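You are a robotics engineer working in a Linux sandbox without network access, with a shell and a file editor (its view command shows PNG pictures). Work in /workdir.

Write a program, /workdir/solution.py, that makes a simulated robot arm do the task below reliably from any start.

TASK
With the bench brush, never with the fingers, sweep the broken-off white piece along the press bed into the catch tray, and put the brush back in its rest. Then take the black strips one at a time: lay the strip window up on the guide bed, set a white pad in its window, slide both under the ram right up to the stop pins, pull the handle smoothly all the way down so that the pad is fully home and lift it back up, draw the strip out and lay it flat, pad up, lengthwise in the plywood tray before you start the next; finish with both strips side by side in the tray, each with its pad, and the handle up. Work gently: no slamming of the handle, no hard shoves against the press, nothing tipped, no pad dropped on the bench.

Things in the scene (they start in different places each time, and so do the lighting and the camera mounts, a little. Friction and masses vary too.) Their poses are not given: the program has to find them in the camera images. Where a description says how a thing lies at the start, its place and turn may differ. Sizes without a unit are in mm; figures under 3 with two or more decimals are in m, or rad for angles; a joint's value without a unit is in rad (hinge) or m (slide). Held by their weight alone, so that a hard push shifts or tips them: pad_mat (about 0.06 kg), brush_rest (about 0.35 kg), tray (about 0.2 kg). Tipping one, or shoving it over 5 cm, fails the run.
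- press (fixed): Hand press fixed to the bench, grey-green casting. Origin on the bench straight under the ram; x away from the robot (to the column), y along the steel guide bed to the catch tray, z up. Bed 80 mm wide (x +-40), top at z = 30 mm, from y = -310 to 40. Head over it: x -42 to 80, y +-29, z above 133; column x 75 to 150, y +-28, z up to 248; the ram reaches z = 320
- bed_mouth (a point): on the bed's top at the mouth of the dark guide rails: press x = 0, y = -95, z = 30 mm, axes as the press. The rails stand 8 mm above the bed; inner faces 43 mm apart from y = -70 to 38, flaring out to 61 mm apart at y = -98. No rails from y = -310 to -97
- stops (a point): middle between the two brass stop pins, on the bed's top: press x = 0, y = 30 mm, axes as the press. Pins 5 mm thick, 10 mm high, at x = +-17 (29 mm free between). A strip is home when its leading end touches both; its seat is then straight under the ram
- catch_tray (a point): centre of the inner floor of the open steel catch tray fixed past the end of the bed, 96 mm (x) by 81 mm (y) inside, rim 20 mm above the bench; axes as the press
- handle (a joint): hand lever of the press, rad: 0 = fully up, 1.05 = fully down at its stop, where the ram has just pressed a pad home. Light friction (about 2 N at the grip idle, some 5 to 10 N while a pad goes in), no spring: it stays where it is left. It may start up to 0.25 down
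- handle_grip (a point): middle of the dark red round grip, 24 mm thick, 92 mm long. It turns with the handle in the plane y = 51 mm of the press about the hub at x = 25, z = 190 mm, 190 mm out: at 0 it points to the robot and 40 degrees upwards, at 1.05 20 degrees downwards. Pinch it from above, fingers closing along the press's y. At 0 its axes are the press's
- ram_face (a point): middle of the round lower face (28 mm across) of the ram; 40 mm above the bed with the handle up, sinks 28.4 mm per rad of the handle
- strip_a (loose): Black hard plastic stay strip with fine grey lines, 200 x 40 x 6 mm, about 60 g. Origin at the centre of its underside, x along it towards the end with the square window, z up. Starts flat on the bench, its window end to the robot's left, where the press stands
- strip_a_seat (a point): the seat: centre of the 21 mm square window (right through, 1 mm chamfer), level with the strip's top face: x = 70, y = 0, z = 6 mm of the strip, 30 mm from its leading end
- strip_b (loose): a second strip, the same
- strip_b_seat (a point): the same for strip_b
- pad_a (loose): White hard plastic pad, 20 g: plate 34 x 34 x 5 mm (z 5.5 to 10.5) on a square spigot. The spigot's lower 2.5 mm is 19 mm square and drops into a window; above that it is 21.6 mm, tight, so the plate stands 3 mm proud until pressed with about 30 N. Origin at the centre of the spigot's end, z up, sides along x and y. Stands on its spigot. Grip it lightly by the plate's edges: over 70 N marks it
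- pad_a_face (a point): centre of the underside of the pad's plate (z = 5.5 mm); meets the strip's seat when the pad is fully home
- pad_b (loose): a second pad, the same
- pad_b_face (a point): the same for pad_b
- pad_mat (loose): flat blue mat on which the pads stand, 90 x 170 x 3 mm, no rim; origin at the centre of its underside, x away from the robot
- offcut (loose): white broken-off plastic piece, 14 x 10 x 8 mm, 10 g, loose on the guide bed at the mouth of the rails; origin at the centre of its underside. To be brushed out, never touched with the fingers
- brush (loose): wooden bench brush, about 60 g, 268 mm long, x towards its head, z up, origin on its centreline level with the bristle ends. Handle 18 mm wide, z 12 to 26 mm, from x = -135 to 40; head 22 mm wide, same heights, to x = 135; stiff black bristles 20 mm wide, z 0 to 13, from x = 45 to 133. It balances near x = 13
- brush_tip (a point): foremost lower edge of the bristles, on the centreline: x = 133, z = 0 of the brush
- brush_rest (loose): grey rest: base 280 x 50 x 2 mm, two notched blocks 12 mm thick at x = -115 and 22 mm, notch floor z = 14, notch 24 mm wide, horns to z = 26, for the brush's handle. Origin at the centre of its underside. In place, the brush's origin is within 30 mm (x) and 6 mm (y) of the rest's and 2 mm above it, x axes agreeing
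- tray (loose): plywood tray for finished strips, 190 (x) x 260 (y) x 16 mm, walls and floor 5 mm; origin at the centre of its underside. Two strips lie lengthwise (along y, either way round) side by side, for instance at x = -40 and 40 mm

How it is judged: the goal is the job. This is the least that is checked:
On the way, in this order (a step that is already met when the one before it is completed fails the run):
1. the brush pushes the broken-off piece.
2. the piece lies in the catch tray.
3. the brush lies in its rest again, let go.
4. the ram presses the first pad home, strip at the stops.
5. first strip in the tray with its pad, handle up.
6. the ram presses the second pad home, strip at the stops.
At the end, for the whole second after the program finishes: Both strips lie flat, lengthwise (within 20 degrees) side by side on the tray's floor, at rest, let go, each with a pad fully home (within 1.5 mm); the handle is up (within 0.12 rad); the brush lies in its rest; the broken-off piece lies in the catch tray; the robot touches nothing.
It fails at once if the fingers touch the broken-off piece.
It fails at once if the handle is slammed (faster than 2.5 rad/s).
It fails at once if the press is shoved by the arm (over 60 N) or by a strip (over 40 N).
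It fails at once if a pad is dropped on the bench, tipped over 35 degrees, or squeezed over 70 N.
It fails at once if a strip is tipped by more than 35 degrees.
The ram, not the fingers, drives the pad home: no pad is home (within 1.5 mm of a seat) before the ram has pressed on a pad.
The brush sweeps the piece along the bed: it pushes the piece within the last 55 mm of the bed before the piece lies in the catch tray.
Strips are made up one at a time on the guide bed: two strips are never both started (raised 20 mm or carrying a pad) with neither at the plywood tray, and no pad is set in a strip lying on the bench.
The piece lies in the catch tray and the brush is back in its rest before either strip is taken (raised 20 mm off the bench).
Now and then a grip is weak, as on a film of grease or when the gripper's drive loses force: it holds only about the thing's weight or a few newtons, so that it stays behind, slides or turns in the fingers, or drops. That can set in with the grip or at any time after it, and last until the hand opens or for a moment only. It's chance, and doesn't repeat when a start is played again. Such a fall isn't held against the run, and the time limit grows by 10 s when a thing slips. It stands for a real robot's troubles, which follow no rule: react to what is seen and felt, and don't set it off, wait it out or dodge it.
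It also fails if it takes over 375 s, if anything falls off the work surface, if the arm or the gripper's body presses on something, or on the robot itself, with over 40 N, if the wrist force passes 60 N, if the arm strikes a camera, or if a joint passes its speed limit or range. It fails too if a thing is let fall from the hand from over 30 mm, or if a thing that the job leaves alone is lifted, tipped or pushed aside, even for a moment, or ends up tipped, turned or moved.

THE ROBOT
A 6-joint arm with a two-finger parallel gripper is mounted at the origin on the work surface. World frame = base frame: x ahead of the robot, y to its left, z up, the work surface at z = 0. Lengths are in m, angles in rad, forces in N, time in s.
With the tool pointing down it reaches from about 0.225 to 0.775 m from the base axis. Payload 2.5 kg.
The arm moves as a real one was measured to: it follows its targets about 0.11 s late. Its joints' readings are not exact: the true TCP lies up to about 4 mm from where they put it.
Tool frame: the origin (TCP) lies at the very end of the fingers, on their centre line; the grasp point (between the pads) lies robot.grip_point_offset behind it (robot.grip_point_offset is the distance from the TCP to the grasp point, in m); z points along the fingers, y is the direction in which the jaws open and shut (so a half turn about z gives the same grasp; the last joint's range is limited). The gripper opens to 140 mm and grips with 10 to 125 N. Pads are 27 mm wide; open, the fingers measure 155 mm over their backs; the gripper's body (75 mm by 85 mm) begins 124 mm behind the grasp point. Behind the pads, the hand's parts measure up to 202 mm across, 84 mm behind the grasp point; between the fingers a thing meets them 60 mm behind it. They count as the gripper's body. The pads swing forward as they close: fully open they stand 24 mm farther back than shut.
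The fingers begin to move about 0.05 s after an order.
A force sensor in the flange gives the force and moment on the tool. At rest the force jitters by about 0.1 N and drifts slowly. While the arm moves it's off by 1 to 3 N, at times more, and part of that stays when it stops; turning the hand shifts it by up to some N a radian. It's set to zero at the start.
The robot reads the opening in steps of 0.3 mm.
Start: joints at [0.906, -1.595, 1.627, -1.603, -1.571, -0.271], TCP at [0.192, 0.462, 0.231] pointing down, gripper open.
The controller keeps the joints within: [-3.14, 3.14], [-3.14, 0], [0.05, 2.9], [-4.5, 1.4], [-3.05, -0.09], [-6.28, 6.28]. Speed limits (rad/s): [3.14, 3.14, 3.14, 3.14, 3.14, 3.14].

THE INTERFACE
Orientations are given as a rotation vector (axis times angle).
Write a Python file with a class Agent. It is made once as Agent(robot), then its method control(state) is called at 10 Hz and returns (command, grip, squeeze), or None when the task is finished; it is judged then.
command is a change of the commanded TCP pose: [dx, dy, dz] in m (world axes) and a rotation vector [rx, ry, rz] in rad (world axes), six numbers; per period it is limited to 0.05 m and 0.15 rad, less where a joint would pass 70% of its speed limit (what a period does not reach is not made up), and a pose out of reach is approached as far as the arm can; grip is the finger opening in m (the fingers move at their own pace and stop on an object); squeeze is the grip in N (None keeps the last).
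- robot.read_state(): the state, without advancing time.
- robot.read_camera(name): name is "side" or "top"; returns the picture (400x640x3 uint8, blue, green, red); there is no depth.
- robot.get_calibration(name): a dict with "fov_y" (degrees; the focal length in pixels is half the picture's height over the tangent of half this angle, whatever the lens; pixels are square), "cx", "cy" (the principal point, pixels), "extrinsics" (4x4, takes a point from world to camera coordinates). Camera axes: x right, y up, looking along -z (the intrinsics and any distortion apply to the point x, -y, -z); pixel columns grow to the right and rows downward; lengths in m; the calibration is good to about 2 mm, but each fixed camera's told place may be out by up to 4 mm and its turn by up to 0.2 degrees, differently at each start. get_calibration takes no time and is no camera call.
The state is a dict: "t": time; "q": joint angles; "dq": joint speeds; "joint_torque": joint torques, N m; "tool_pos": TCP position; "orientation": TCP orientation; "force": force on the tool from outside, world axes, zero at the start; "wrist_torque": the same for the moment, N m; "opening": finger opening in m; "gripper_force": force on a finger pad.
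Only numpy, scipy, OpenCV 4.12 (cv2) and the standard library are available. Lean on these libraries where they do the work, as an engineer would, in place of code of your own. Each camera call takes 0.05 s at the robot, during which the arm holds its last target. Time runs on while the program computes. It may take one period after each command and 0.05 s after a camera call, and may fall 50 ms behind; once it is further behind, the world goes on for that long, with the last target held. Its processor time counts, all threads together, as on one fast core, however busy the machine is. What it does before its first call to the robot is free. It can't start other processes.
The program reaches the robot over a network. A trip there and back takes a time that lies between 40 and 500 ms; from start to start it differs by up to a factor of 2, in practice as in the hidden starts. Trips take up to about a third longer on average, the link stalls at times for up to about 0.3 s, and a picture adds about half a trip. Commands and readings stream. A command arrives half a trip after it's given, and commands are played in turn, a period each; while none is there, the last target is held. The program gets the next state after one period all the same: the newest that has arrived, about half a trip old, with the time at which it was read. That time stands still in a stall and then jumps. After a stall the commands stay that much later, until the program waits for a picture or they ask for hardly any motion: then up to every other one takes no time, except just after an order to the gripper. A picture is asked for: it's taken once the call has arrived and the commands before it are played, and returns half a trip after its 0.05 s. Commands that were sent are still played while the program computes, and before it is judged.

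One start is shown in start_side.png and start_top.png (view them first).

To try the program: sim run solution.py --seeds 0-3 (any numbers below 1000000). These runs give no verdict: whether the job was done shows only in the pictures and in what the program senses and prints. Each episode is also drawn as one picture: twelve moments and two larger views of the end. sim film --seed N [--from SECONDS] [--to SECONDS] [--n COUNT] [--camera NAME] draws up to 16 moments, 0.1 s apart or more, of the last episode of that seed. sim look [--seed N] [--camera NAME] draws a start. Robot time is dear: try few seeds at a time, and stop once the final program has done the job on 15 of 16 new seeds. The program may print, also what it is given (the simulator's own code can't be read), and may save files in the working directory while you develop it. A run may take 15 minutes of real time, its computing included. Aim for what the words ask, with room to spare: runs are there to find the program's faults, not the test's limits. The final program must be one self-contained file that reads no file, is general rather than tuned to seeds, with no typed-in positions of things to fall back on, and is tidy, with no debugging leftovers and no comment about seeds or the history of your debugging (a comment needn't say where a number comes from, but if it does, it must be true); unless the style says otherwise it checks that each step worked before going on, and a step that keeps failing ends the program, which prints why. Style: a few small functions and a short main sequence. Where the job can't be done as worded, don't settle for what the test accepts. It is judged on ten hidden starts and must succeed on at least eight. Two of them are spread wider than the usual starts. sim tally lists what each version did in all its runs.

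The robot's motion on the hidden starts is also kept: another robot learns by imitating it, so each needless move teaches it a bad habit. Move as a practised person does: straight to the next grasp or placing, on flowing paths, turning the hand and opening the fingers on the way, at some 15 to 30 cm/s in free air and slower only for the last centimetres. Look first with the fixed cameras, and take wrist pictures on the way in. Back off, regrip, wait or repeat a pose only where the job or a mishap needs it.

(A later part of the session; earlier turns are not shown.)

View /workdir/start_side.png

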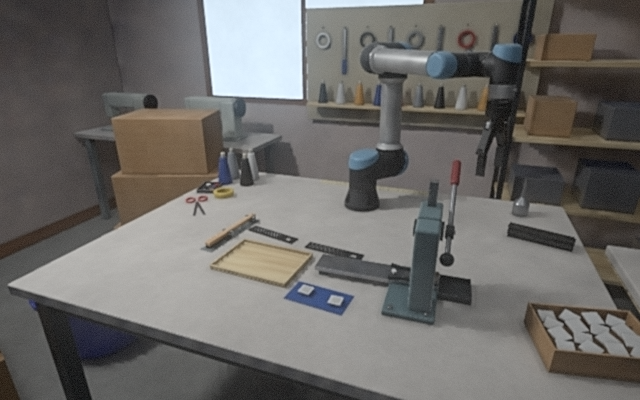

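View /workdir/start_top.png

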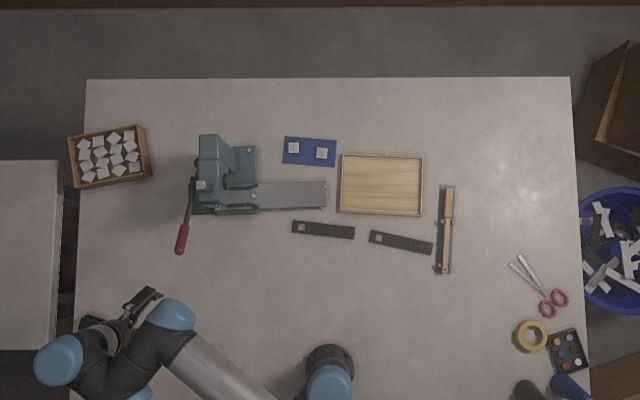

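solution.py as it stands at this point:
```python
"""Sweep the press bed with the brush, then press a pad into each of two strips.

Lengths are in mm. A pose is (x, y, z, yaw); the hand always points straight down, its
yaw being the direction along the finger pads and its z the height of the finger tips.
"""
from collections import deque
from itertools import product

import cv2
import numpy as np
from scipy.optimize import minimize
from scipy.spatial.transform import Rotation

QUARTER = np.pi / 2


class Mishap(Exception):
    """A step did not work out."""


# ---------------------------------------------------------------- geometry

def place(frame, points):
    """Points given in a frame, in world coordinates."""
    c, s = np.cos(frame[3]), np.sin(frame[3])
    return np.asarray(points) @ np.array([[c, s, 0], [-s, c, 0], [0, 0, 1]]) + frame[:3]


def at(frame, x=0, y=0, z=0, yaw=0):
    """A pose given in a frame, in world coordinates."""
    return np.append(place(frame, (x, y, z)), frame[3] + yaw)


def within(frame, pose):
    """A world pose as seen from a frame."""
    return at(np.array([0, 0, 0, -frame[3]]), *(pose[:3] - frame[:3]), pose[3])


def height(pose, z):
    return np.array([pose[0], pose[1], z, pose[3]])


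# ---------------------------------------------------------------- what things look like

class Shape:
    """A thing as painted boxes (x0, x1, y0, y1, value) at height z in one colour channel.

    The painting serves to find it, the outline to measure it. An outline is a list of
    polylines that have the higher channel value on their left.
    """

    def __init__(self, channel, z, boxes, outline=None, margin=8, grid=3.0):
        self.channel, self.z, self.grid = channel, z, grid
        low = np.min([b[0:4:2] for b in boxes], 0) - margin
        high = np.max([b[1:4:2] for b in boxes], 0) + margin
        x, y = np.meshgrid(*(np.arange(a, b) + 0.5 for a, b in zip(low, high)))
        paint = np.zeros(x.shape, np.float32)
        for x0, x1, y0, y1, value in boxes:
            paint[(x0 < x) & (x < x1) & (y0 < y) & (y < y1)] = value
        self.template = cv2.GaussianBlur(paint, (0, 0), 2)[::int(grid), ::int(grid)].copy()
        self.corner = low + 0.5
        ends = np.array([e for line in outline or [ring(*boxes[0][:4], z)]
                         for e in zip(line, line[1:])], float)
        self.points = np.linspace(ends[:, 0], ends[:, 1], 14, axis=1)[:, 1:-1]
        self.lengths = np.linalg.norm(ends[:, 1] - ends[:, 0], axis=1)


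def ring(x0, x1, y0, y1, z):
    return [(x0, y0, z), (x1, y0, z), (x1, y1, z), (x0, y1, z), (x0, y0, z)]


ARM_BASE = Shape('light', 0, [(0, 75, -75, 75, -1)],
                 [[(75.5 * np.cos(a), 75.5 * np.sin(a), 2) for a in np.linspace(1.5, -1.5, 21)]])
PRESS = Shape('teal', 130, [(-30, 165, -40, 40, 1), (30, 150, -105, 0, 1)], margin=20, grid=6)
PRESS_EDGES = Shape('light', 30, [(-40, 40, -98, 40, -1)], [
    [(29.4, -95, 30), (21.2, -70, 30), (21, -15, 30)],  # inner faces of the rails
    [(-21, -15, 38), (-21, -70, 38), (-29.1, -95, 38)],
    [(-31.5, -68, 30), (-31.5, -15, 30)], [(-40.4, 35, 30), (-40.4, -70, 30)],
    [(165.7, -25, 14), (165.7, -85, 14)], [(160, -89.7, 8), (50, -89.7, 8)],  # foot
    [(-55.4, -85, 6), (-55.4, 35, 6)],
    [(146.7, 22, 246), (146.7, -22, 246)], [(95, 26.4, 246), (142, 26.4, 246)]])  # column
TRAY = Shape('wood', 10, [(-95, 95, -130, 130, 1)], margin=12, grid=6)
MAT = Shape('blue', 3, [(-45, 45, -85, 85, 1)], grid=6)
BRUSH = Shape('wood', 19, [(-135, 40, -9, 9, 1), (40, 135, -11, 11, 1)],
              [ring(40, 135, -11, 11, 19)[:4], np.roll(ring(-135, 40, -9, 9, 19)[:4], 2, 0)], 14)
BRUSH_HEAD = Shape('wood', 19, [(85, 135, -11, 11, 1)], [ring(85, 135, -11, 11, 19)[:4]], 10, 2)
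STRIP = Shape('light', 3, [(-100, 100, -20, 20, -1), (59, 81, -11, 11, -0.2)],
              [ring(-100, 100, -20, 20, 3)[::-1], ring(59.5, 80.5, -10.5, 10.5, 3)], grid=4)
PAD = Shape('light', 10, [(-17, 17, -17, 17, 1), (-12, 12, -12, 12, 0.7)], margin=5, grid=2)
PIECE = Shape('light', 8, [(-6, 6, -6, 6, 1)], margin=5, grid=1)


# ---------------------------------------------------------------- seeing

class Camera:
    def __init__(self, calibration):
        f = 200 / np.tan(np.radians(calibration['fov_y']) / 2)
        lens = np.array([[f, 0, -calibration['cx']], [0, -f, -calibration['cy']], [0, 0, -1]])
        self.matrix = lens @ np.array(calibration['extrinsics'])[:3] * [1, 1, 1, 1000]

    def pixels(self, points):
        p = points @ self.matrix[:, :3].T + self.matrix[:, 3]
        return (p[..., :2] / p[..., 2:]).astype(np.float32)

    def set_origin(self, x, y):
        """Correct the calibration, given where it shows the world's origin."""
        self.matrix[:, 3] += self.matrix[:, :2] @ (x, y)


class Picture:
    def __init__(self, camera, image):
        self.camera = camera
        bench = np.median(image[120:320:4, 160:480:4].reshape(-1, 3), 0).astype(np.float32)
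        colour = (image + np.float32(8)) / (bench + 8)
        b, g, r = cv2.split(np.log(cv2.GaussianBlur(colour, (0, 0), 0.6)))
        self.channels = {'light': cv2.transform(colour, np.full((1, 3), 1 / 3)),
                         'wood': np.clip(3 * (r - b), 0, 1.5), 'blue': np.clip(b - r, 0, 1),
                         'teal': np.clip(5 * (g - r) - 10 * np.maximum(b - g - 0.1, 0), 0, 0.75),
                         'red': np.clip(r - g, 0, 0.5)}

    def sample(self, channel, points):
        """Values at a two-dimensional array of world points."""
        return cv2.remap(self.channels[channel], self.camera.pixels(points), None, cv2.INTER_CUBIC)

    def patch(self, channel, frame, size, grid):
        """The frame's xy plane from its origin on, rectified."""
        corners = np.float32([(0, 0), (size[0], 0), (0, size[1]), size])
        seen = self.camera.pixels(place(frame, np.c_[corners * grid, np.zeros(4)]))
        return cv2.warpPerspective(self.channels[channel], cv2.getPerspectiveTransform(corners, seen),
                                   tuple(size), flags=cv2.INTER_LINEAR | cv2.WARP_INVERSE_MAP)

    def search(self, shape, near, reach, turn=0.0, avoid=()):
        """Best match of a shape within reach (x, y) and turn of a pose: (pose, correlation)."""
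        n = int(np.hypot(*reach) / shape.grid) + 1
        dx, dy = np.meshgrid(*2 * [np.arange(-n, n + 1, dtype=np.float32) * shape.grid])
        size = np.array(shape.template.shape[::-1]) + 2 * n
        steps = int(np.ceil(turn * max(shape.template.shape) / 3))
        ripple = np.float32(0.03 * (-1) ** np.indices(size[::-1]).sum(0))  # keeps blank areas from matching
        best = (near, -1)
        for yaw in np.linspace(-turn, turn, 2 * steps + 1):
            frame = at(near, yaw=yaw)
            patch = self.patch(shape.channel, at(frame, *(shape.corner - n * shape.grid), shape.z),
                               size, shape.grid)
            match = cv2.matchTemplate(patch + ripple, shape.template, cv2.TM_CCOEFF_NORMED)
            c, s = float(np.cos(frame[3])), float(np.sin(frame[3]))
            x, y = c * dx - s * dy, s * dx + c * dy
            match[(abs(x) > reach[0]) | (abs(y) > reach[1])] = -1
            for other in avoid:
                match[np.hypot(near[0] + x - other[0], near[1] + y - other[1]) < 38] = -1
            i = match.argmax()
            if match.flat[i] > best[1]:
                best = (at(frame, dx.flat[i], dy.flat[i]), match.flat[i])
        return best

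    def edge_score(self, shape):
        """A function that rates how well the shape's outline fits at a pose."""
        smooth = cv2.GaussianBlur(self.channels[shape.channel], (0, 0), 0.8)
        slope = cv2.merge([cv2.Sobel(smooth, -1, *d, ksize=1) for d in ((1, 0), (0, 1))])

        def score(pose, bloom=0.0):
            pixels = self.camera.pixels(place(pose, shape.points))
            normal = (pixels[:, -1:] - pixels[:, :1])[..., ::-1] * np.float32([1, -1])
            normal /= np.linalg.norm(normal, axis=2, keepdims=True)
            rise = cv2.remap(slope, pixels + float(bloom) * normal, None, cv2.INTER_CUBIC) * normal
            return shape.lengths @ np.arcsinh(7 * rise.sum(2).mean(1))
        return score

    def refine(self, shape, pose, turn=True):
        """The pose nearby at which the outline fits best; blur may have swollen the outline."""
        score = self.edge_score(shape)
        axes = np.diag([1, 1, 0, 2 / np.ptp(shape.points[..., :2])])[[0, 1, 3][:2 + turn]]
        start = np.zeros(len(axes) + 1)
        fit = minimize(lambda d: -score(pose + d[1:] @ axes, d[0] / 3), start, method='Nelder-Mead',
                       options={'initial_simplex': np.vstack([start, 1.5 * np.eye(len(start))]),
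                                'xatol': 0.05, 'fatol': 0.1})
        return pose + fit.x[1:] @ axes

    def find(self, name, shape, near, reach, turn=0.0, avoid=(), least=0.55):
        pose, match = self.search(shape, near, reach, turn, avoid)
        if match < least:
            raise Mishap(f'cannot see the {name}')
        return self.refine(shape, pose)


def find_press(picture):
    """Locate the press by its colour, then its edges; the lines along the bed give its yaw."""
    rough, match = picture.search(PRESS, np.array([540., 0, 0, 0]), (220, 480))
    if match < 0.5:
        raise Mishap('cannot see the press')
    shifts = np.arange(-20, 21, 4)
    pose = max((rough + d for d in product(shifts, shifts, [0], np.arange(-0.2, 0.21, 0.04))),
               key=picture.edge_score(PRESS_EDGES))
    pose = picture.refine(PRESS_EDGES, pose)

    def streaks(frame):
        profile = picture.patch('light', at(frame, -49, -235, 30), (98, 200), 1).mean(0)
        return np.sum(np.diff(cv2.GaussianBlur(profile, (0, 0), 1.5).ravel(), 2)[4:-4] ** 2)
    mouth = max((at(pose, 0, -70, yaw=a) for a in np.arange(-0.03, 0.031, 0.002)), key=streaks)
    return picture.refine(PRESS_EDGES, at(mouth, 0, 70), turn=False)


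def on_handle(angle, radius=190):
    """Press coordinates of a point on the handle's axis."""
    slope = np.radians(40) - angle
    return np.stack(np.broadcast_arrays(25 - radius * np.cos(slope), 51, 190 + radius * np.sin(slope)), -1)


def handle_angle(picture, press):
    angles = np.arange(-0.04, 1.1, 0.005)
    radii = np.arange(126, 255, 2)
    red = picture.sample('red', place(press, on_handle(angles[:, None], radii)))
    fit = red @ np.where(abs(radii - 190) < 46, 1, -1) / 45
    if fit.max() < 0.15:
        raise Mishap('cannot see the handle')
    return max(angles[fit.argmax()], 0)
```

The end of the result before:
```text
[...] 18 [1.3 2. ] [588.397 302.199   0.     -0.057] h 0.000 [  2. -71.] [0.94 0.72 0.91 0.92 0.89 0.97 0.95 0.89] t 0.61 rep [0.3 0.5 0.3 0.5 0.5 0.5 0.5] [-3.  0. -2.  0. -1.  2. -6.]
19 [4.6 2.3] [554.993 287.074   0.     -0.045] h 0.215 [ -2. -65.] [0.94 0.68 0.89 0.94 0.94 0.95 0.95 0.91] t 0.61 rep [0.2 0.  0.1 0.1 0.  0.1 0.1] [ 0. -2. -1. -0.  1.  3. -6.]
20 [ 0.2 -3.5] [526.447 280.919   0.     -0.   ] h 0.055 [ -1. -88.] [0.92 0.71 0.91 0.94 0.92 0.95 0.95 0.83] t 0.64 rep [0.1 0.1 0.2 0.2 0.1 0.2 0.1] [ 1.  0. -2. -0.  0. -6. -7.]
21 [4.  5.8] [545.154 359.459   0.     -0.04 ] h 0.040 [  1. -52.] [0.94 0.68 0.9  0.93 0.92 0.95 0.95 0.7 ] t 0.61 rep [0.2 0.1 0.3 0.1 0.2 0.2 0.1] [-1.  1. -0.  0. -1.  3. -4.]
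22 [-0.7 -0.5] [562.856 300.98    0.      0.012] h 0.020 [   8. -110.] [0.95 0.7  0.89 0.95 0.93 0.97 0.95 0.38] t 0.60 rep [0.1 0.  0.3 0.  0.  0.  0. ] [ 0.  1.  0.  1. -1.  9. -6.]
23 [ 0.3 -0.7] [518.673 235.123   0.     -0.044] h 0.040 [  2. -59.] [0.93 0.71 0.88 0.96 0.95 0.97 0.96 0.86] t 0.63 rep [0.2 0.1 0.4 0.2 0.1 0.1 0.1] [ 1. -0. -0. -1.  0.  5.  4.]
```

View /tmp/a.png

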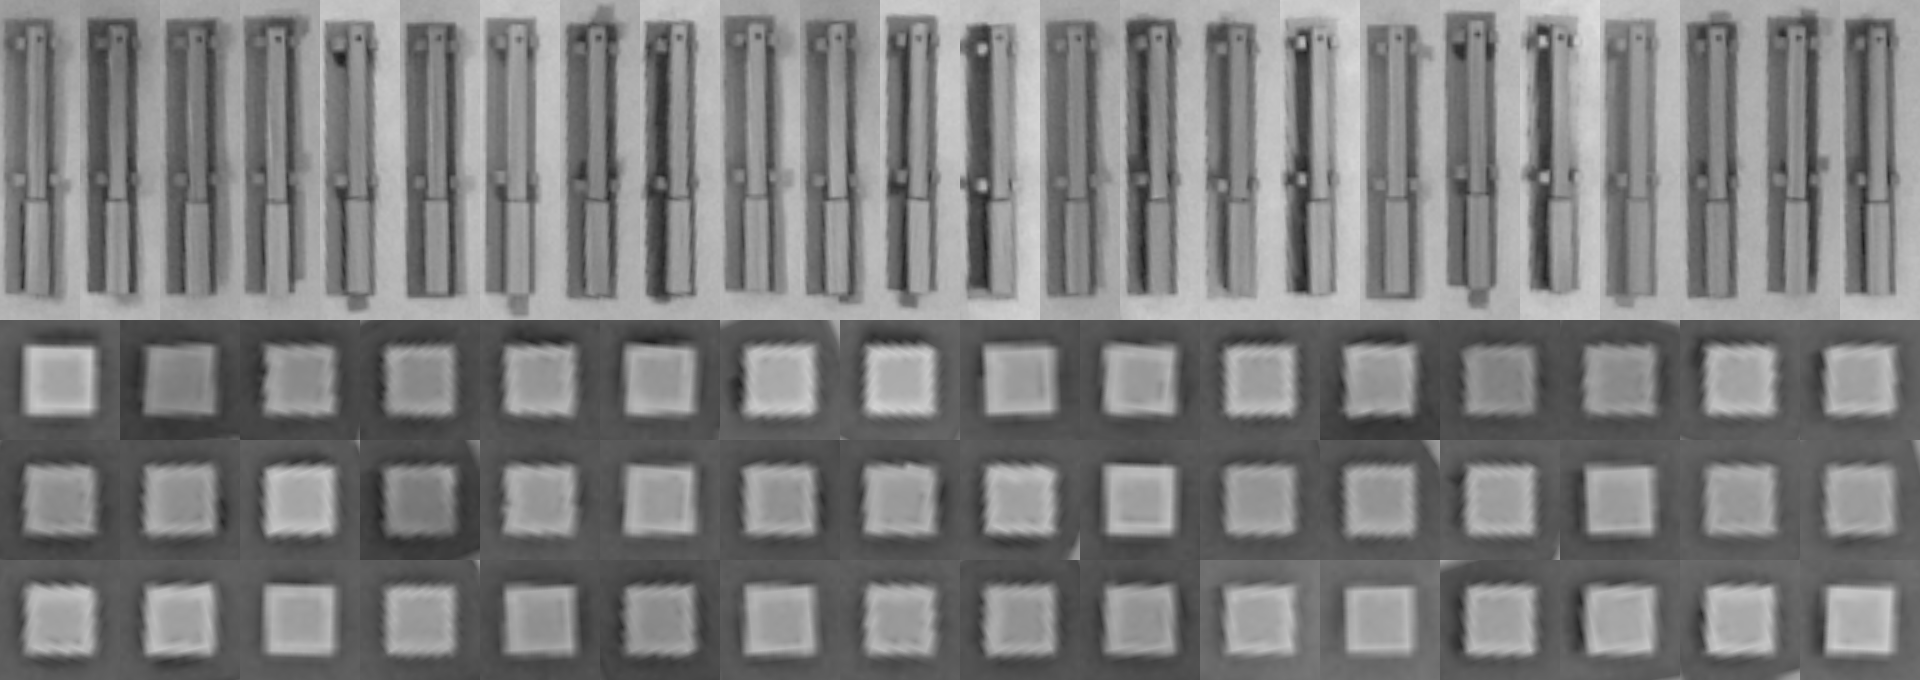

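```bash
cd /workdir; cat > dev/v2.py <<'E'
import sys,time,pickle; sys.path.insert(0,'.')
from solution import *
out=[]
for s in range(16):
    d=pickle.load(open(f'data/s{s}.pkl','rb')); cam=Camera(d['top']['cal']); im=d['top']['im'][0]; p=Picture(cam,im);C=np.array([500.,0,0,0])
    mat=p.search(MAT,C,(280,450),.5)[0]; av=[]
    for k in range(2):
        q=p.find('',PAD,at(mat,z=3),(40,80),.79,avoid=av); av.append(q)
        c=cam.pixels(place(q,(0,0,10))).round().astype(int); a=cv2.resize(im[c[1]-10:c[1]+10,c[0]-10:c[0]+10],None,fx=12,fy=12,interpolation=0)
        u=(cam.pixels(place(q,ring(-17,17,-17,17,10)))-c+10.5)*12; cv2.polylines(a,[u.round().astype(np.int32)],0,(0,0,255)); out.append(a)
cv2.imwrite('/tmp/a.png',np.vstack([np.hstack(out[i:i+8]) for i in range(0,32,8)]))
E
python3 dev/v2.py
```

View /tmp/a.png

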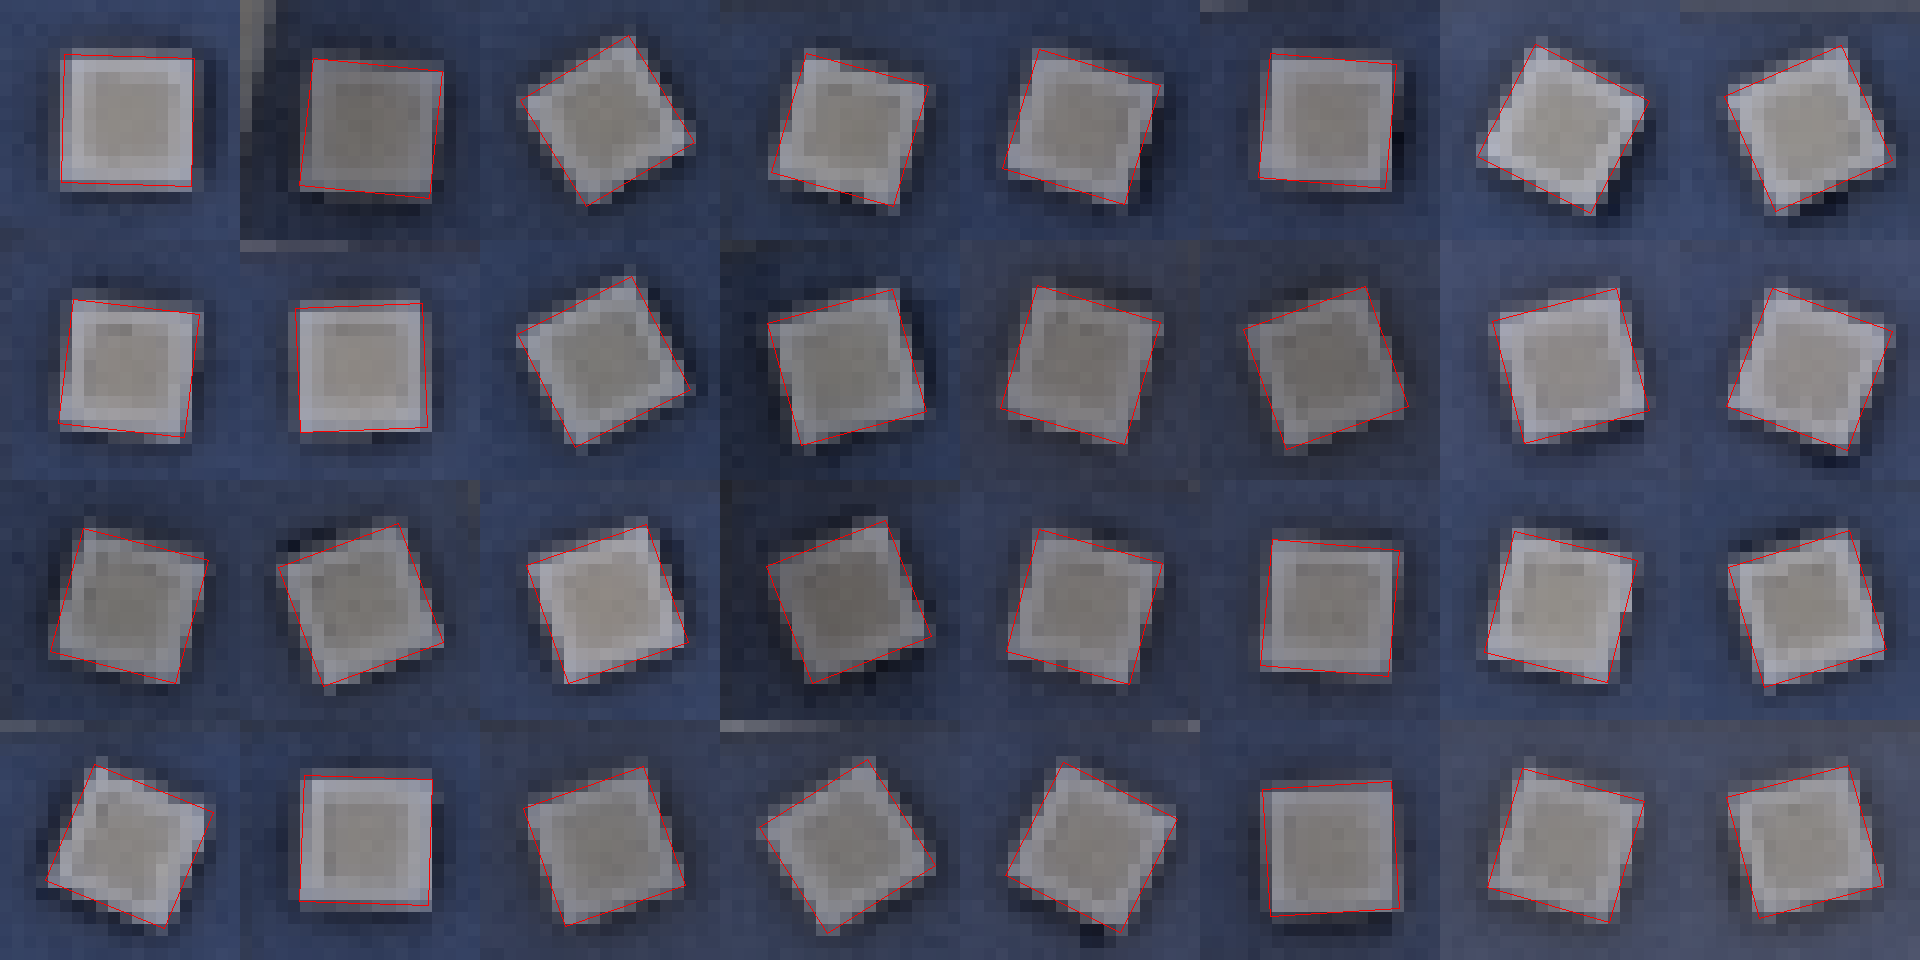

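```bash
cd /workdir; sed -i 's/pixels + float(bloom) \* normal, None, cv2.INTER_CUBIC)/pixels + float(bloom) * normal, None, cv2.INTER_LANCZOS4)/' solution.py; cp solution.py dev/vision_part.py; cat >> solution.py <<'E'


# ---------------------------------------------------------------- moving

FAST, BRISK, SLOW = 280, 130, 50  # mm/s
TURN_RATE = 1.0  # rad/s
UP = np.array([0, 0, 1., 0])


class Arm:
    """Streams a smoothed path to the robot. Its moves are generators that yield once a period."""

    SMOOTHING = np.array([1, 3, 4, 3, 1]) / 12

    def __init__(self, state):
        self.trim = np.zeros(4)
        self.forces = deque(maxlen=12)
        self.sense(state)
        self.goal, self.sent = self.pose, self.reading
        self.recent = deque(5 * [self.sent], 5)
        self.opening, self.squeeze = self.gap, 20
        self.held = 0  # width of what is in the fingers

    def error(self, pose):
        """What the joints read more than the true pose; the height was measured on the bench."""
        return self.trim + UP * (-2.6 - 0.0047 * (np.hypot(*pose[:2]) - 400))

    def sense(self, state):
        along = Rotation.from_rotvec(state['orientation']).apply([1, 0, 0])
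        self.reading = np.append(1000 * state['tool_pos'], np.arctan2(along[1], along[0]))
        self.pose = self.reading - self.error(self.reading)
        self.force = np.append(state['force'], 0)
        self.forces.append(self.force)
        self.gap, self.pinch = 1000 * state['opening'], state['gripper_force']

    def command(self):
        self.recent.append(self.goal + self.error(self.goal))
        target = self.SMOOTHING @ self.recent
        step, self.sent = target - self.sent, target
        return [*step[:3] / 1000, 0, 0, step[3]], self.opening / 1000, self.squeeze

    def correct(self, surplus):
        """Take note that the hand is really this much further on than believed."""
        self.trim = self.trim - surplus
        self.goal, self.pose = self.goal + surplus, self.pose + surplus

    def jump(self, pose):
        self.goal = pose
        self.recent.extend(5 * [pose + self.error(pose)])

    def wait(self, periods=1):
        for _ in range(periods):
            yield
            if self.gap < self.held - 4:
                self.held = 0
                raise Mishap('it slipped out of the fingers')

    def go(self, pose, speed=FAST):
        start = self.goal
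        seconds = max(np.linalg.norm((pose - start)[:3]) / speed, abs(pose - start)[3] / TURN_RATE)
        for self.goal in np.linspace(start, pose, int(10 * seconds + 0.8) + 2)[1:] if seconds else ():
            yield from self.wait()

    def stop(self):
        """Let the smoothed path run out."""
        yield from self.wait(5)

    def come_down(self, pose, over):
        """Travel at the height over, then sink to the pose, slowing for the last centimetre."""
        yield from self.go(height(pose, over))
        if over > pose[2] + 16:
            yield from self.go(pose + 8 * UP, BRISK)
        yield from self.go(pose, SLOW)

    def feel(self, end, force, lead):
        """Creep on to end, never more than lead ahead of the hand. True if stopped by contact."""
        start, zero = self.goal, np.median(self.forces, 0)
        length = np.linalg.norm((end - start)[:3])
        way = np.append((end - start)[:3] / length, 0)
        yield from self.wait(4)
        for _ in range(150):
            done = (self.pose - start) @ way
            if (zero - self.force) @ way > force:
                self.jump(start + done * way)
                return True
            if done > length - 0.2:
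                return False
            self.jump(start + np.clip(done + lead, 0, length) * way)
            yield from self.wait()
        raise Mishap('the arm does not follow')

    def grip(self, width, squeeze):
        self.squeeze = squeeze
        for self.opening in np.linspace(self.opening, width - 2, 4)[1:]:
            yield
        self.opening = 0
        for _ in range(15):
            yield
            if self.pinch > squeeze / 2 or self.gap < width - 4:
                break
        if abs(self.gap - width) > 4:
            raise Mishap(f'the fingers closed to {self.gap:.0f} mm, not {width} mm')
        self.held = width

    def let_go(self, opening):
        self.held, self.opening = 0, opening
        yield from self.wait(3)


# ---------------------------------------------------------------- the job

BED = 30  # height of the guide bed
CLEAR = 62  # finger tip height that clears all but the press's head and handle
OVER_HANDLE = 368
BRUSH_GRIP = np.array([-8, 0, 11])  # near the balance point, clear of the rest's horns
TAIL = -56  # grip along a strip that stays outside the rails
STRIP_TIPS, PAD_TIPS, HANDLE_TIPS = 1.2, 5.0, -19  # finger tip heights on these things
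LAID = -208  # press y of a strip's centre while its pad is set
HOME = -70  # the same at the stops


class Job:
    def __init__(self, robot, arm):
        self.robot, self.arm = robot, arm
        self.cameras = {name: Camera(robot.get_calibration(name)) for name in ('top', 'side')}
        self.bench_felt = self.swept = self.pressed = False

    def look(self, name='top'):
        return Picture(self.cameras[name], self.robot.read_camera(name))

    def survey(self):
        top, self.first_side = self.look(), self.look('side')
        shifts = range(-9, 10, 3)
        origin = max(np.array(list(product(shifts, shifts, [0.], [0]))), key=top.edge_score(ARM_BASE))
        top.camera.set_origin(*top.refine(ARM_BASE, origin, turn=False)[:2])
        bench, reach = np.array([500., 0, 0, 0]), (280, 520)
        self.press = find_press(top)
        self.handle = handle_angle(top, self.press)
        self.piece = top.search(PIECE, at(self.press, 0, -75, BED), (10, 32))[0]
        self.tray = top.find('tray', TRAY, bench, reach, 0.4)
        self.mat = top.find('mat', MAT, bench, reach, 0.6, least=0.45)
        self.rest = self.brush = top.find('brush', BRUSH, bench + 2 * UP, reach, 0.6)
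        self.strips, self.pads = [], []
        for _ in range(2):
            taken = [at(strip, x) for strip in self.strips for x in range(-120, 121, 40)]
            self.strips.append(top.find('strips', STRIP, at(bench, -80, yaw=QUARTER), (200, 450), 0.9, taken))
            self.pads.append(top.find('pads', PAD, at(self.mat, z=3, yaw=QUARTER), (45, 85), 0.8, self.pads))
        self.strips.sort(key=lambda pose: pose[1])
        self.pads.sort(key=lambda pose: pose[1])

    def on_bed(self, y, x=0, lift=0):
        """Pose of a brush or strip that points along the bed, its origin at press (x, y)."""
        return at(self.press, x, y, BED + lift, QUARTER)

    # ---- brush

    def leave_start(self):
        """Head for the brush, swinging round the end of the handle if that is in the way."""
        arm = self.arm
        arm.opening = 46
        end = at(self.press, on_handle(self.handle, 250)[0] - 85, 20)
        way = height(self.brush, CLEAR) - arm.goal
        abreast = arm.goal + way * np.clip((end[1] - arm.goal[1]) / way[1], 0, 1)
        if abreast[0] > end[0]:
            abreast[0] = end[0]
            yield from arm.go(abreast)

    def take_brush(self):
        arm = self.arm
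        arm.opening = 46
        yield from arm.come_down(at(self.brush, *BRUSH_GRIP), CLEAR)
        yield from arm.stop()
        yield from arm.grip(18, 40)
        yield from arm.go(height(arm.goal, BED + 14 + BRUSH_GRIP[2]), BRISK)

    def brush_at(self, tip, x=0, lift=1.5):
        """Hand pose that puts the brush's tip at press (x, tip)."""
        return at(self.on_bed(tip - 133, x, lift), *BRUSH_GRIP)

    def sweep(self):
        arm = self.arm
        aim = np.clip(within(self.press, self.piece)[0], -7, 7)
        yield from arm.go(self.brush_at(-175, aim, 14))
        yield from arm.stop()
        expected = at(arm.goal, *-BRUSH_GRIP)
        seen = self.look().find('brush in the hand', BRUSH_HEAD, expected, (14, 14))
        offset = within(expected, at(seen, 110)) - (110, 0, 0, 0)
        arm.correct(at(expected, 0, offset[1]) - expected)
        yield from arm.go(self.brush_at(-125, aim), BRISK)
        yield from arm.go(self.brush_at(-70, aim), 80)
        yield from arm.go(self.brush_at(-5), 80)
        yield from arm.go(self.brush_at(49), 70)
        yield from arm.stop()
        self.swept = self.piece_caught()
        yield from arm.go(self.brush_at(-35), 180)
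        yield from arm.go(self.brush_at(-110, lift=14))

    def piece_caught(self):
        """Has something white appeared on the catch tray's floor?"""
        floor = at(self.press, -42, 42, 8)
        now, before = (p.patch('light', floor, (42, 40), 2) for p in (self.look('side'), self.first_side))
        return cv2.GaussianBlur(now - before, (0, 0), 1.5).max() > 0.15

    def return_brush(self):
        arm = self.arm
        yield from arm.come_down(at(self.rest, *BRUSH_GRIP) + 0.5 * UP, arm.goal[2])
        yield from arm.stop()
        yield from arm.let_go(46)
        seen = self.look().find('brush in its rest', BRUSH_HEAD, self.rest, (14, 14))
        if abs(within(self.rest, at(seen, 110))[1]) > 5:
            raise Mishap('the brush is not in its rest')
        yield from arm.go(height(arm.goal, CLEAR), BRISK)

    def clear_bed(self):
        yield from self.take_brush()
        yield from self.sweep()
        yield from self.return_brush()
        if not self.swept:
            raise Mishap('the piece is not in the catch tray')

    # ---- strip and pad

    def take_strip(self, along, squeeze):
        arm = self.arm
        arm.opening = 54
        grip = at(self.strip, along, 0, STRIP_TIPS)
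        if self.bench_felt:
            yield from arm.come_down(grip, CLEAR)
            yield from arm.stop()
        else:
            yield from arm.come_down(grip, CLEAR)
            if (yield from arm.feel(grip - 7 * UP, 4, 1.0)):
                arm.correct(UP * (self.strip[2] - 1.3 - arm.goal[2]))
            self.bench_felt = True
            yield from arm.go(grip, SLOW)
            yield from arm.wait(2)
        yield from arm.grip(40, squeeze)

    def lay_strip(self):
        arm = self.arm
        yield from self.take_strip(0, 30)
        yield from arm.go(height(arm.goal, BED + 18), BRISK)
        self.strip = self.on_bed(LAID)
        yield from arm.come_down(at(self.strip, 0, 0, STRIP_TIPS + 0.3), BED + 18)
        yield from arm.stop()
        yield from arm.let_go(54)
        yield from arm.go(height(arm.goal, BED + 22), BRISK)

    def set_pad(self):
        arm = self.arm
        self.pad[3] = (self.pad[3] - QUARTER / 2) % QUARTER + QUARTER / 2
        arm.opening = 50
        yield from arm.come_down(at(self.pad, z=PAD_TIPS), BED + 22)
        yield from arm.stop()
        picture = self.look()
        seen, match = picture.search(STRIP_NOSE, self.strip, (8, 8))
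        if match > 0.8:
            seen = picture.refine(STRIP_NOSE, seen, turn=False)
            arm.correct(at(self.strip, 0, within(self.strip, seen)[1]) - self.strip)
            self.strip = seen
        yield from arm.grip(34, 15)
        seat = at(self.strip, 70, 0, 3.5 + PAD_TIPS)
        yield from arm.go(height(arm.goal, seat[2] + 16), BRISK)
        yield from arm.come_down(seat + 3.5 * UP, seat[2] + 16)
        yield from arm.feel(seat - 0.7 * UP, 4, 1.2)
        proud = arm.goal[2] - seat[2]
        yield from arm.wait()
        yield from arm.let_go(54)
        yield from arm.go(height(arm.goal, BED + 24), BRISK)
        if proud > 1.3:
            raise Mishap('the pad did not drop into the window')

    def check_pad(self, strip, lift):
        seen = self.look().find('pad on the strip', PAD, at(strip, 70, 0, lift), (10, 10))
        return within(strip, seen)[:2] - (70, 0)

    def slide_home(self):
        arm = self.arm
        arm.opening = 54
        yield from arm.come_down(at(self.strip, TAIL, 0, STRIP_TIPS), BED + 24)
        yield from arm.stop()
        self.check_pad(self.strip, 3.5)
        yield from arm.grip(40, 12)
        yield from arm.go(at(self.on_bed(HOME - 25), TAIL, 0, STRIP_TIPS), 100)
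        yield from arm.go(at(self.on_bed(HOME - 5), TAIL, 0, STRIP_TIPS), SLOW)
        touched = yield from arm.feel(at(self.on_bed(HOME + 6), TAIL, 0, STRIP_TIPS), 5, 2.0)
        self.strip = at(arm.goal, -TAIL, 0, -STRIP_TIPS)
        yield from arm.let_go(54)
        if not touched or within(self.press, self.strip)[1] < HOME - 4.5:
            raise Mishap('the strip is not at the stops')

    # ---- handle

    def at_handle(self, angle):
        return at(self.press, *on_handle(angle)) + HANDLE_TIPS * UP

    def swing(self, angle, rate):
        """Take the handle along its arc, giving way to what pushes sideways."""
        arm = self.arm
        for self.handle in np.linspace(self.handle, angle, int(10 * abs(angle - self.handle) / rate) + 2)[1:]:
            arm.goal = self.at_handle(self.handle)
            yield from arm.wait()

    def work_handle(self):
        arm = self.arm
        yield from arm.go(height(arm.goal, arm.goal[2] + 25), BRISK)
        yield from arm.go(at(self.press, -125, -85, 300, 0.3))
        yield from arm.go(at(self.press, -130, -10, OVER_HANDLE))
        yield from arm.come_down(self.at_handle(self.handle), OVER_HANDLE)
        yield from arm.stop()
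        yield from arm.grip(24, 20)
        yield from self.swing(0.85, 0.7)
        yield from self.swing(1.01, 0.25)
        self.pressed = yield from arm.feel(self.at_handle(1.10), 18, 2.0)
        yield from self.swing(0.02, 0.7)
        yield from arm.stop()
        yield from arm.let_go(54)
        yield from arm.go(height(arm.goal, OVER_HANDLE), 200)
        yield from arm.go(at(self.press, -130, -10, OVER_HANDLE))
        yield from arm.go(at(self.press, -125, -85, 300, 0.3))

    def stow_strip(self, slot):
        arm = self.arm
        yield from arm.come_down(at(self.strip, TAIL, 0, STRIP_TIPS), CLEAR)
        yield from arm.stop()
        self.handle = handle_angle(self.look(), self.press)
        yield from arm.grip(40, 40)
        yield from arm.go(at(arm.goal, -60, 0, 1), BRISK)
        yield from arm.go(at(arm.goal, -70, 0, 12), 200)
        self.strip = at(self.tray, slot, 0, 5, QUARTER)
        yield from arm.come_down(at(self.strip, TAIL, 0, STRIP_TIPS + 0.7), arm.goal[2])
        yield from arm.stop()
        yield from arm.let_go(54)
        self.check_pad(self.strip, 0.5)
        yield from arm.go(height(arm.goal, CLEAR), BRISK)

    def run(self):
        self.survey()
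        yield from self.leave_start()
        yield from self.clear_bed()
        for self.strip, self.pad, slot in zip(self.strips, self.pads, (40, -40)):
            yield from self.lay_strip()
            yield from self.set_pad()
            yield from self.slide_home()
            yield from self.work_handle()
            yield from self.stow_strip(slot)
        yield from self.arm.stop()


class Agent:
    def __init__(self, robot):
        self.robot, self.arm, self.steps = robot, None, None

    def control(self, state):
        if self.arm is None:
            self.arm = Arm(state)
            self.steps = Job(self.robot, self.arm).run()
        self.arm.sense(state)
        try:
            next(self.steps)
        except StopIteration:
            return None
        except Mishap as reason:
            print(f'Giving up: {reason}')
            return None
        return self.arm.command()
E
python3 - <<'E'
s=open('solution.py').read()
s=s.replace("PAD = Shape(","""STRIP_NOSE = Shape('light', 3, [(45, 100, -20, 20, -1), (59, 81, -11, 11, -0.2)],
                   [ring(45, 100, -20, 20, 3)[3::-1], ring(59.5, 80.5, -10.5, 10.5, 3)], margin=3, grid=2)
PAD = Shape(""",1)
open('solution.py','w').write(s)
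E
cat > dev/wrap.py <<'E'

# ======== dev logging ========
import pickle as _pk, time as _tm, inspect as _in, os as _os
np.set_printoptions(suppress=True,precision=2,linewidth=200)
_L=dict(st=[],pics=[],ev=[]); _A=[None]; _ID=_tm.time_ns()
def _t(): return _L['st'][-1]['t'] if _L['st'] else 0
def _say(*a): print('%.1f'%_t(),*a,flush=True)
def _stack(g):
    o=[]
    while g is not None and hasattr(g,'gi_code'): o.append(g.gi_code.co_name); g=g.gi_yieldfrom
    return '/'.join(x for x in o if x not in('run','wait','insist'))
_c0=Agent.control
def _save(): _pk.dump(_L,open('/workdir/data/run_%d.pkl'%_ID,'wb'))
def _control(s,st):
    if not _L['st']: print('LOG',_ID)
    r=dict(st); _L['st'].append(r); out=_c0(s,st); a=s.arm
    r.update(goal=a.goal.copy(),sent=a.sent.copy(),pose=a.pose.copy(),cmd_open=a.opening,where=_stack(s.steps),trim=a.trim.copy())
    if out is None or len(_L['st'])%20==0: _save()
    if out is None: _say('END')
    return out
Agent.control=_control
_l0=Job.look
def _look(s,name='top'):
    im=s.robot.read_camera(name); _L['pics'].append((_t(),name,im,s.cameras[name].matrix.copy(),_in.stack(0)[1].function,{k:np.copy(v) for k,v in vars(s).items() if isinstance(v,np.ndarray)})); return Picture(s.cameras[name],im)
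Job.look=_look
_s0=Picture.search
def _search(s,shape,*a,**k):
    p,m=_s0(s,shape,*a,**k)
    if _t()>0: _say('  see',[k for k,v in globals().items() if v is shape][0],'%.2f'%m,within(a[0],p))
    return p,m
Picture.search=_search
_k0=Arm.correct
def _corr(s,d): _k0(s,d); _say('  trim',s.trim,'at',s.goal)
Arm.correct=_corr
_f0=Arm.feel
def _feel(s,end,*a,**k):
    t=_t(); r=yield from _f0(s,end,*a,**k); _say('  feel',r,'left',(end-s.goal)[:3],'F',s.force[:3],'dt %.1f'%(_t()-t)); return r
Arm.feel=_feel
def _wrap(o,n):
    f=getattr(o,n) if o else globals()[n]
    def g(*a,**k): r=f(*a,**k); _say(' ',n,r); return r
    setattr(o,n,g) if o else globals().__setitem__(n,g)
for _n in ('check_pad','piece_caught'):
    if hasattr(Job,_n): _wrap(Job,_n)
_wrap(None,'handle_angle')
E
cat > dev/go.sh <<'E'
#!/bin/bash
# usage: go.sh seeds [extra file]
cd /workdir; cat solution.py dev/wrap.py $2 > dev/logged.py; sim run dev/logged.py --seeds $1 > /tmp/out.txt 2>&1
python3 - <<'P'
import re,os
t=open('/tmp/out.txt').read()
for blk in re.split(r'(?=^seed \d+:)',t,flags=re.M):
    m=re.match(r'seed (\d+):.*?LOG (\d+)',blk,re.S)
    if m and os.path.exists(f'data/run_{m[2]}.pkl'): os.rename(f'data/run_{m[2]}.pkl',f'data/r{m[1]}.pkl')
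P
cat /tmp/out.txt
E
cat > dev/plot.py <<'E'
import sys,pickle,numpy as np
np.set_printoptions(suppress=True,precision=1,linewidth=220,floatmode='fixed')
L=pickle.load(open(f'data/r{sys.argv[1]}.pkl','rb'))
if len(sys.argv)>2:
    for r in L['st']:
        if float(sys.argv[2])<=r['t']<=float(sys.argv[3]): print('%.2f'%r['t'],r['pose'][:3],'%.2f'%r['pose'][3],'lag',(r['goal']-r['pose'])[:3],'F',r['force'],'o %.1f %.0f g %.1f'%(r['opening']*1e3,r['cmd_open'],r['gripper_force']),r['where'])
else:
    import itertools
    for k,g in itertools.groupby(L['st'],lambda r:r.get('where','').split('/go')[0].split('/stop')[0]):
        g=list(g); F=np.array([r['force'] for r in g]); print('%.1f %.1f'%(g[0]['t'],len(g)/10),k,F.min(0),F.max(0),'g %.0f'%max(r['gripper_force'] for r in g))
E
chmod +x dev/go.sh; dev/go.sh 3; python3 dev/plot.py 3
```

```text
seed 3: ran (26.17 s, 0.57 s of it while the program computed)
  peaks (forces smoothed over 0.04 s; joint_speed as a share of its limit): {'wrist_N': 18.46, 'joint_speed': 0.28}
  printed:
    LOG 1799215461112862662
    0.0   handle_angle 0.1699999999999999
    9.2   see BRUSH_HEAD 0.78 [-4.  2.  0.  0.]
    9.2   trim [0.22 0.   0.   0.  ] at [546.5  -49.92  55.     1.58]
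    13.1   piece_caught True
    17.7   see BRUSH_HEAD 0.65 [-2.  0.  0.  0.]
    23.0   feel True left [ 0.    0.   -4.35] F [-0.9   0.65  3.5 ] dt 2.0
    23.0   trim [ 0.22  0.   -0.15  0.  ] at [ 404.15 -231.98   -1.3     1.56]
    Giving up: it slipped out of the fingers
    24.6 END
seed 3 drawn, picture: /workdir/pics/film_37_3.png
1 run
0.0 4.2 clear_bed/take_brush/come_down [-2.1 -3.1 -2.5] [1.2 0.9 0.7] g 0
5.4 0.5 clear_bed/take_brush [ 0.2 -1.9 -0.7] [ 1.1 -1.3  0.1] g 0
5.9 0.6 clear_bed/take_brush/grip [ 0.1 -1.1 -1.0] [ 0.4 -0.8 -0.4] g 0
6.5 0.5 clear_bed/take_brush [-0.0 -1.3 -1.5] [ 0.5 -1.0  2.0] g 40
7.0 6.8 clear_bed/sweep [-2.0 -3.1 -2.6] [ 2.0  1.9 -0.1] g 40
14.6 2.4 clear_bed/return_brush/come_down [-2.1 -3.4 -3.4] [1.9 1.6 0.1] g 40
16.9 0.5 clear_bed/return_brush [-0.4 -1.5 -2.1] [ 0.7 -0.4 -0.4] g 40
17.4 0.3 clear_bed/return_brush/let_go [-0.0 -1.6 -1.4] [ 0.5 -1.2 -1.1] g 40
17.7 0.5 clear_bed/return_brush [-0.0 -1.2 -1.1] [ 0.9 -0.6 -0.2] g 25
18.6 2.4 lay_strip/take_strip/come_down [-1.3 -2.6 -2.2] [2.0 0.3 0.9] g 0
21.0 2.0 lay_strip/take_strip/_feel/feel [-1.1 -0.5 -1.2] [-0.1  0.5  0.3] g 0
23.0 0.4 lay_strip/take_strip [-4.3  0.6  3.5] [-0.9  5.2 17.6] g 9
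23.4 0.6 lay_strip/take_strip/grip [-0.3 -0.0 -0.7] [0.2 0.5 0.0] g 0
24.1 0.5 lay_strip [-1.2 -0.1 -1.1] [-0.0  1.1  4.8] g 30
24.6 0.1 lay_strip/come_down [-0.1  0.0 -1.5] [-0.1  0.0 -1.5] g 1
24.6 0.1  [-0.3 -0.6 -1.2] [-0.3 -0.6 -1.2] g 0
```

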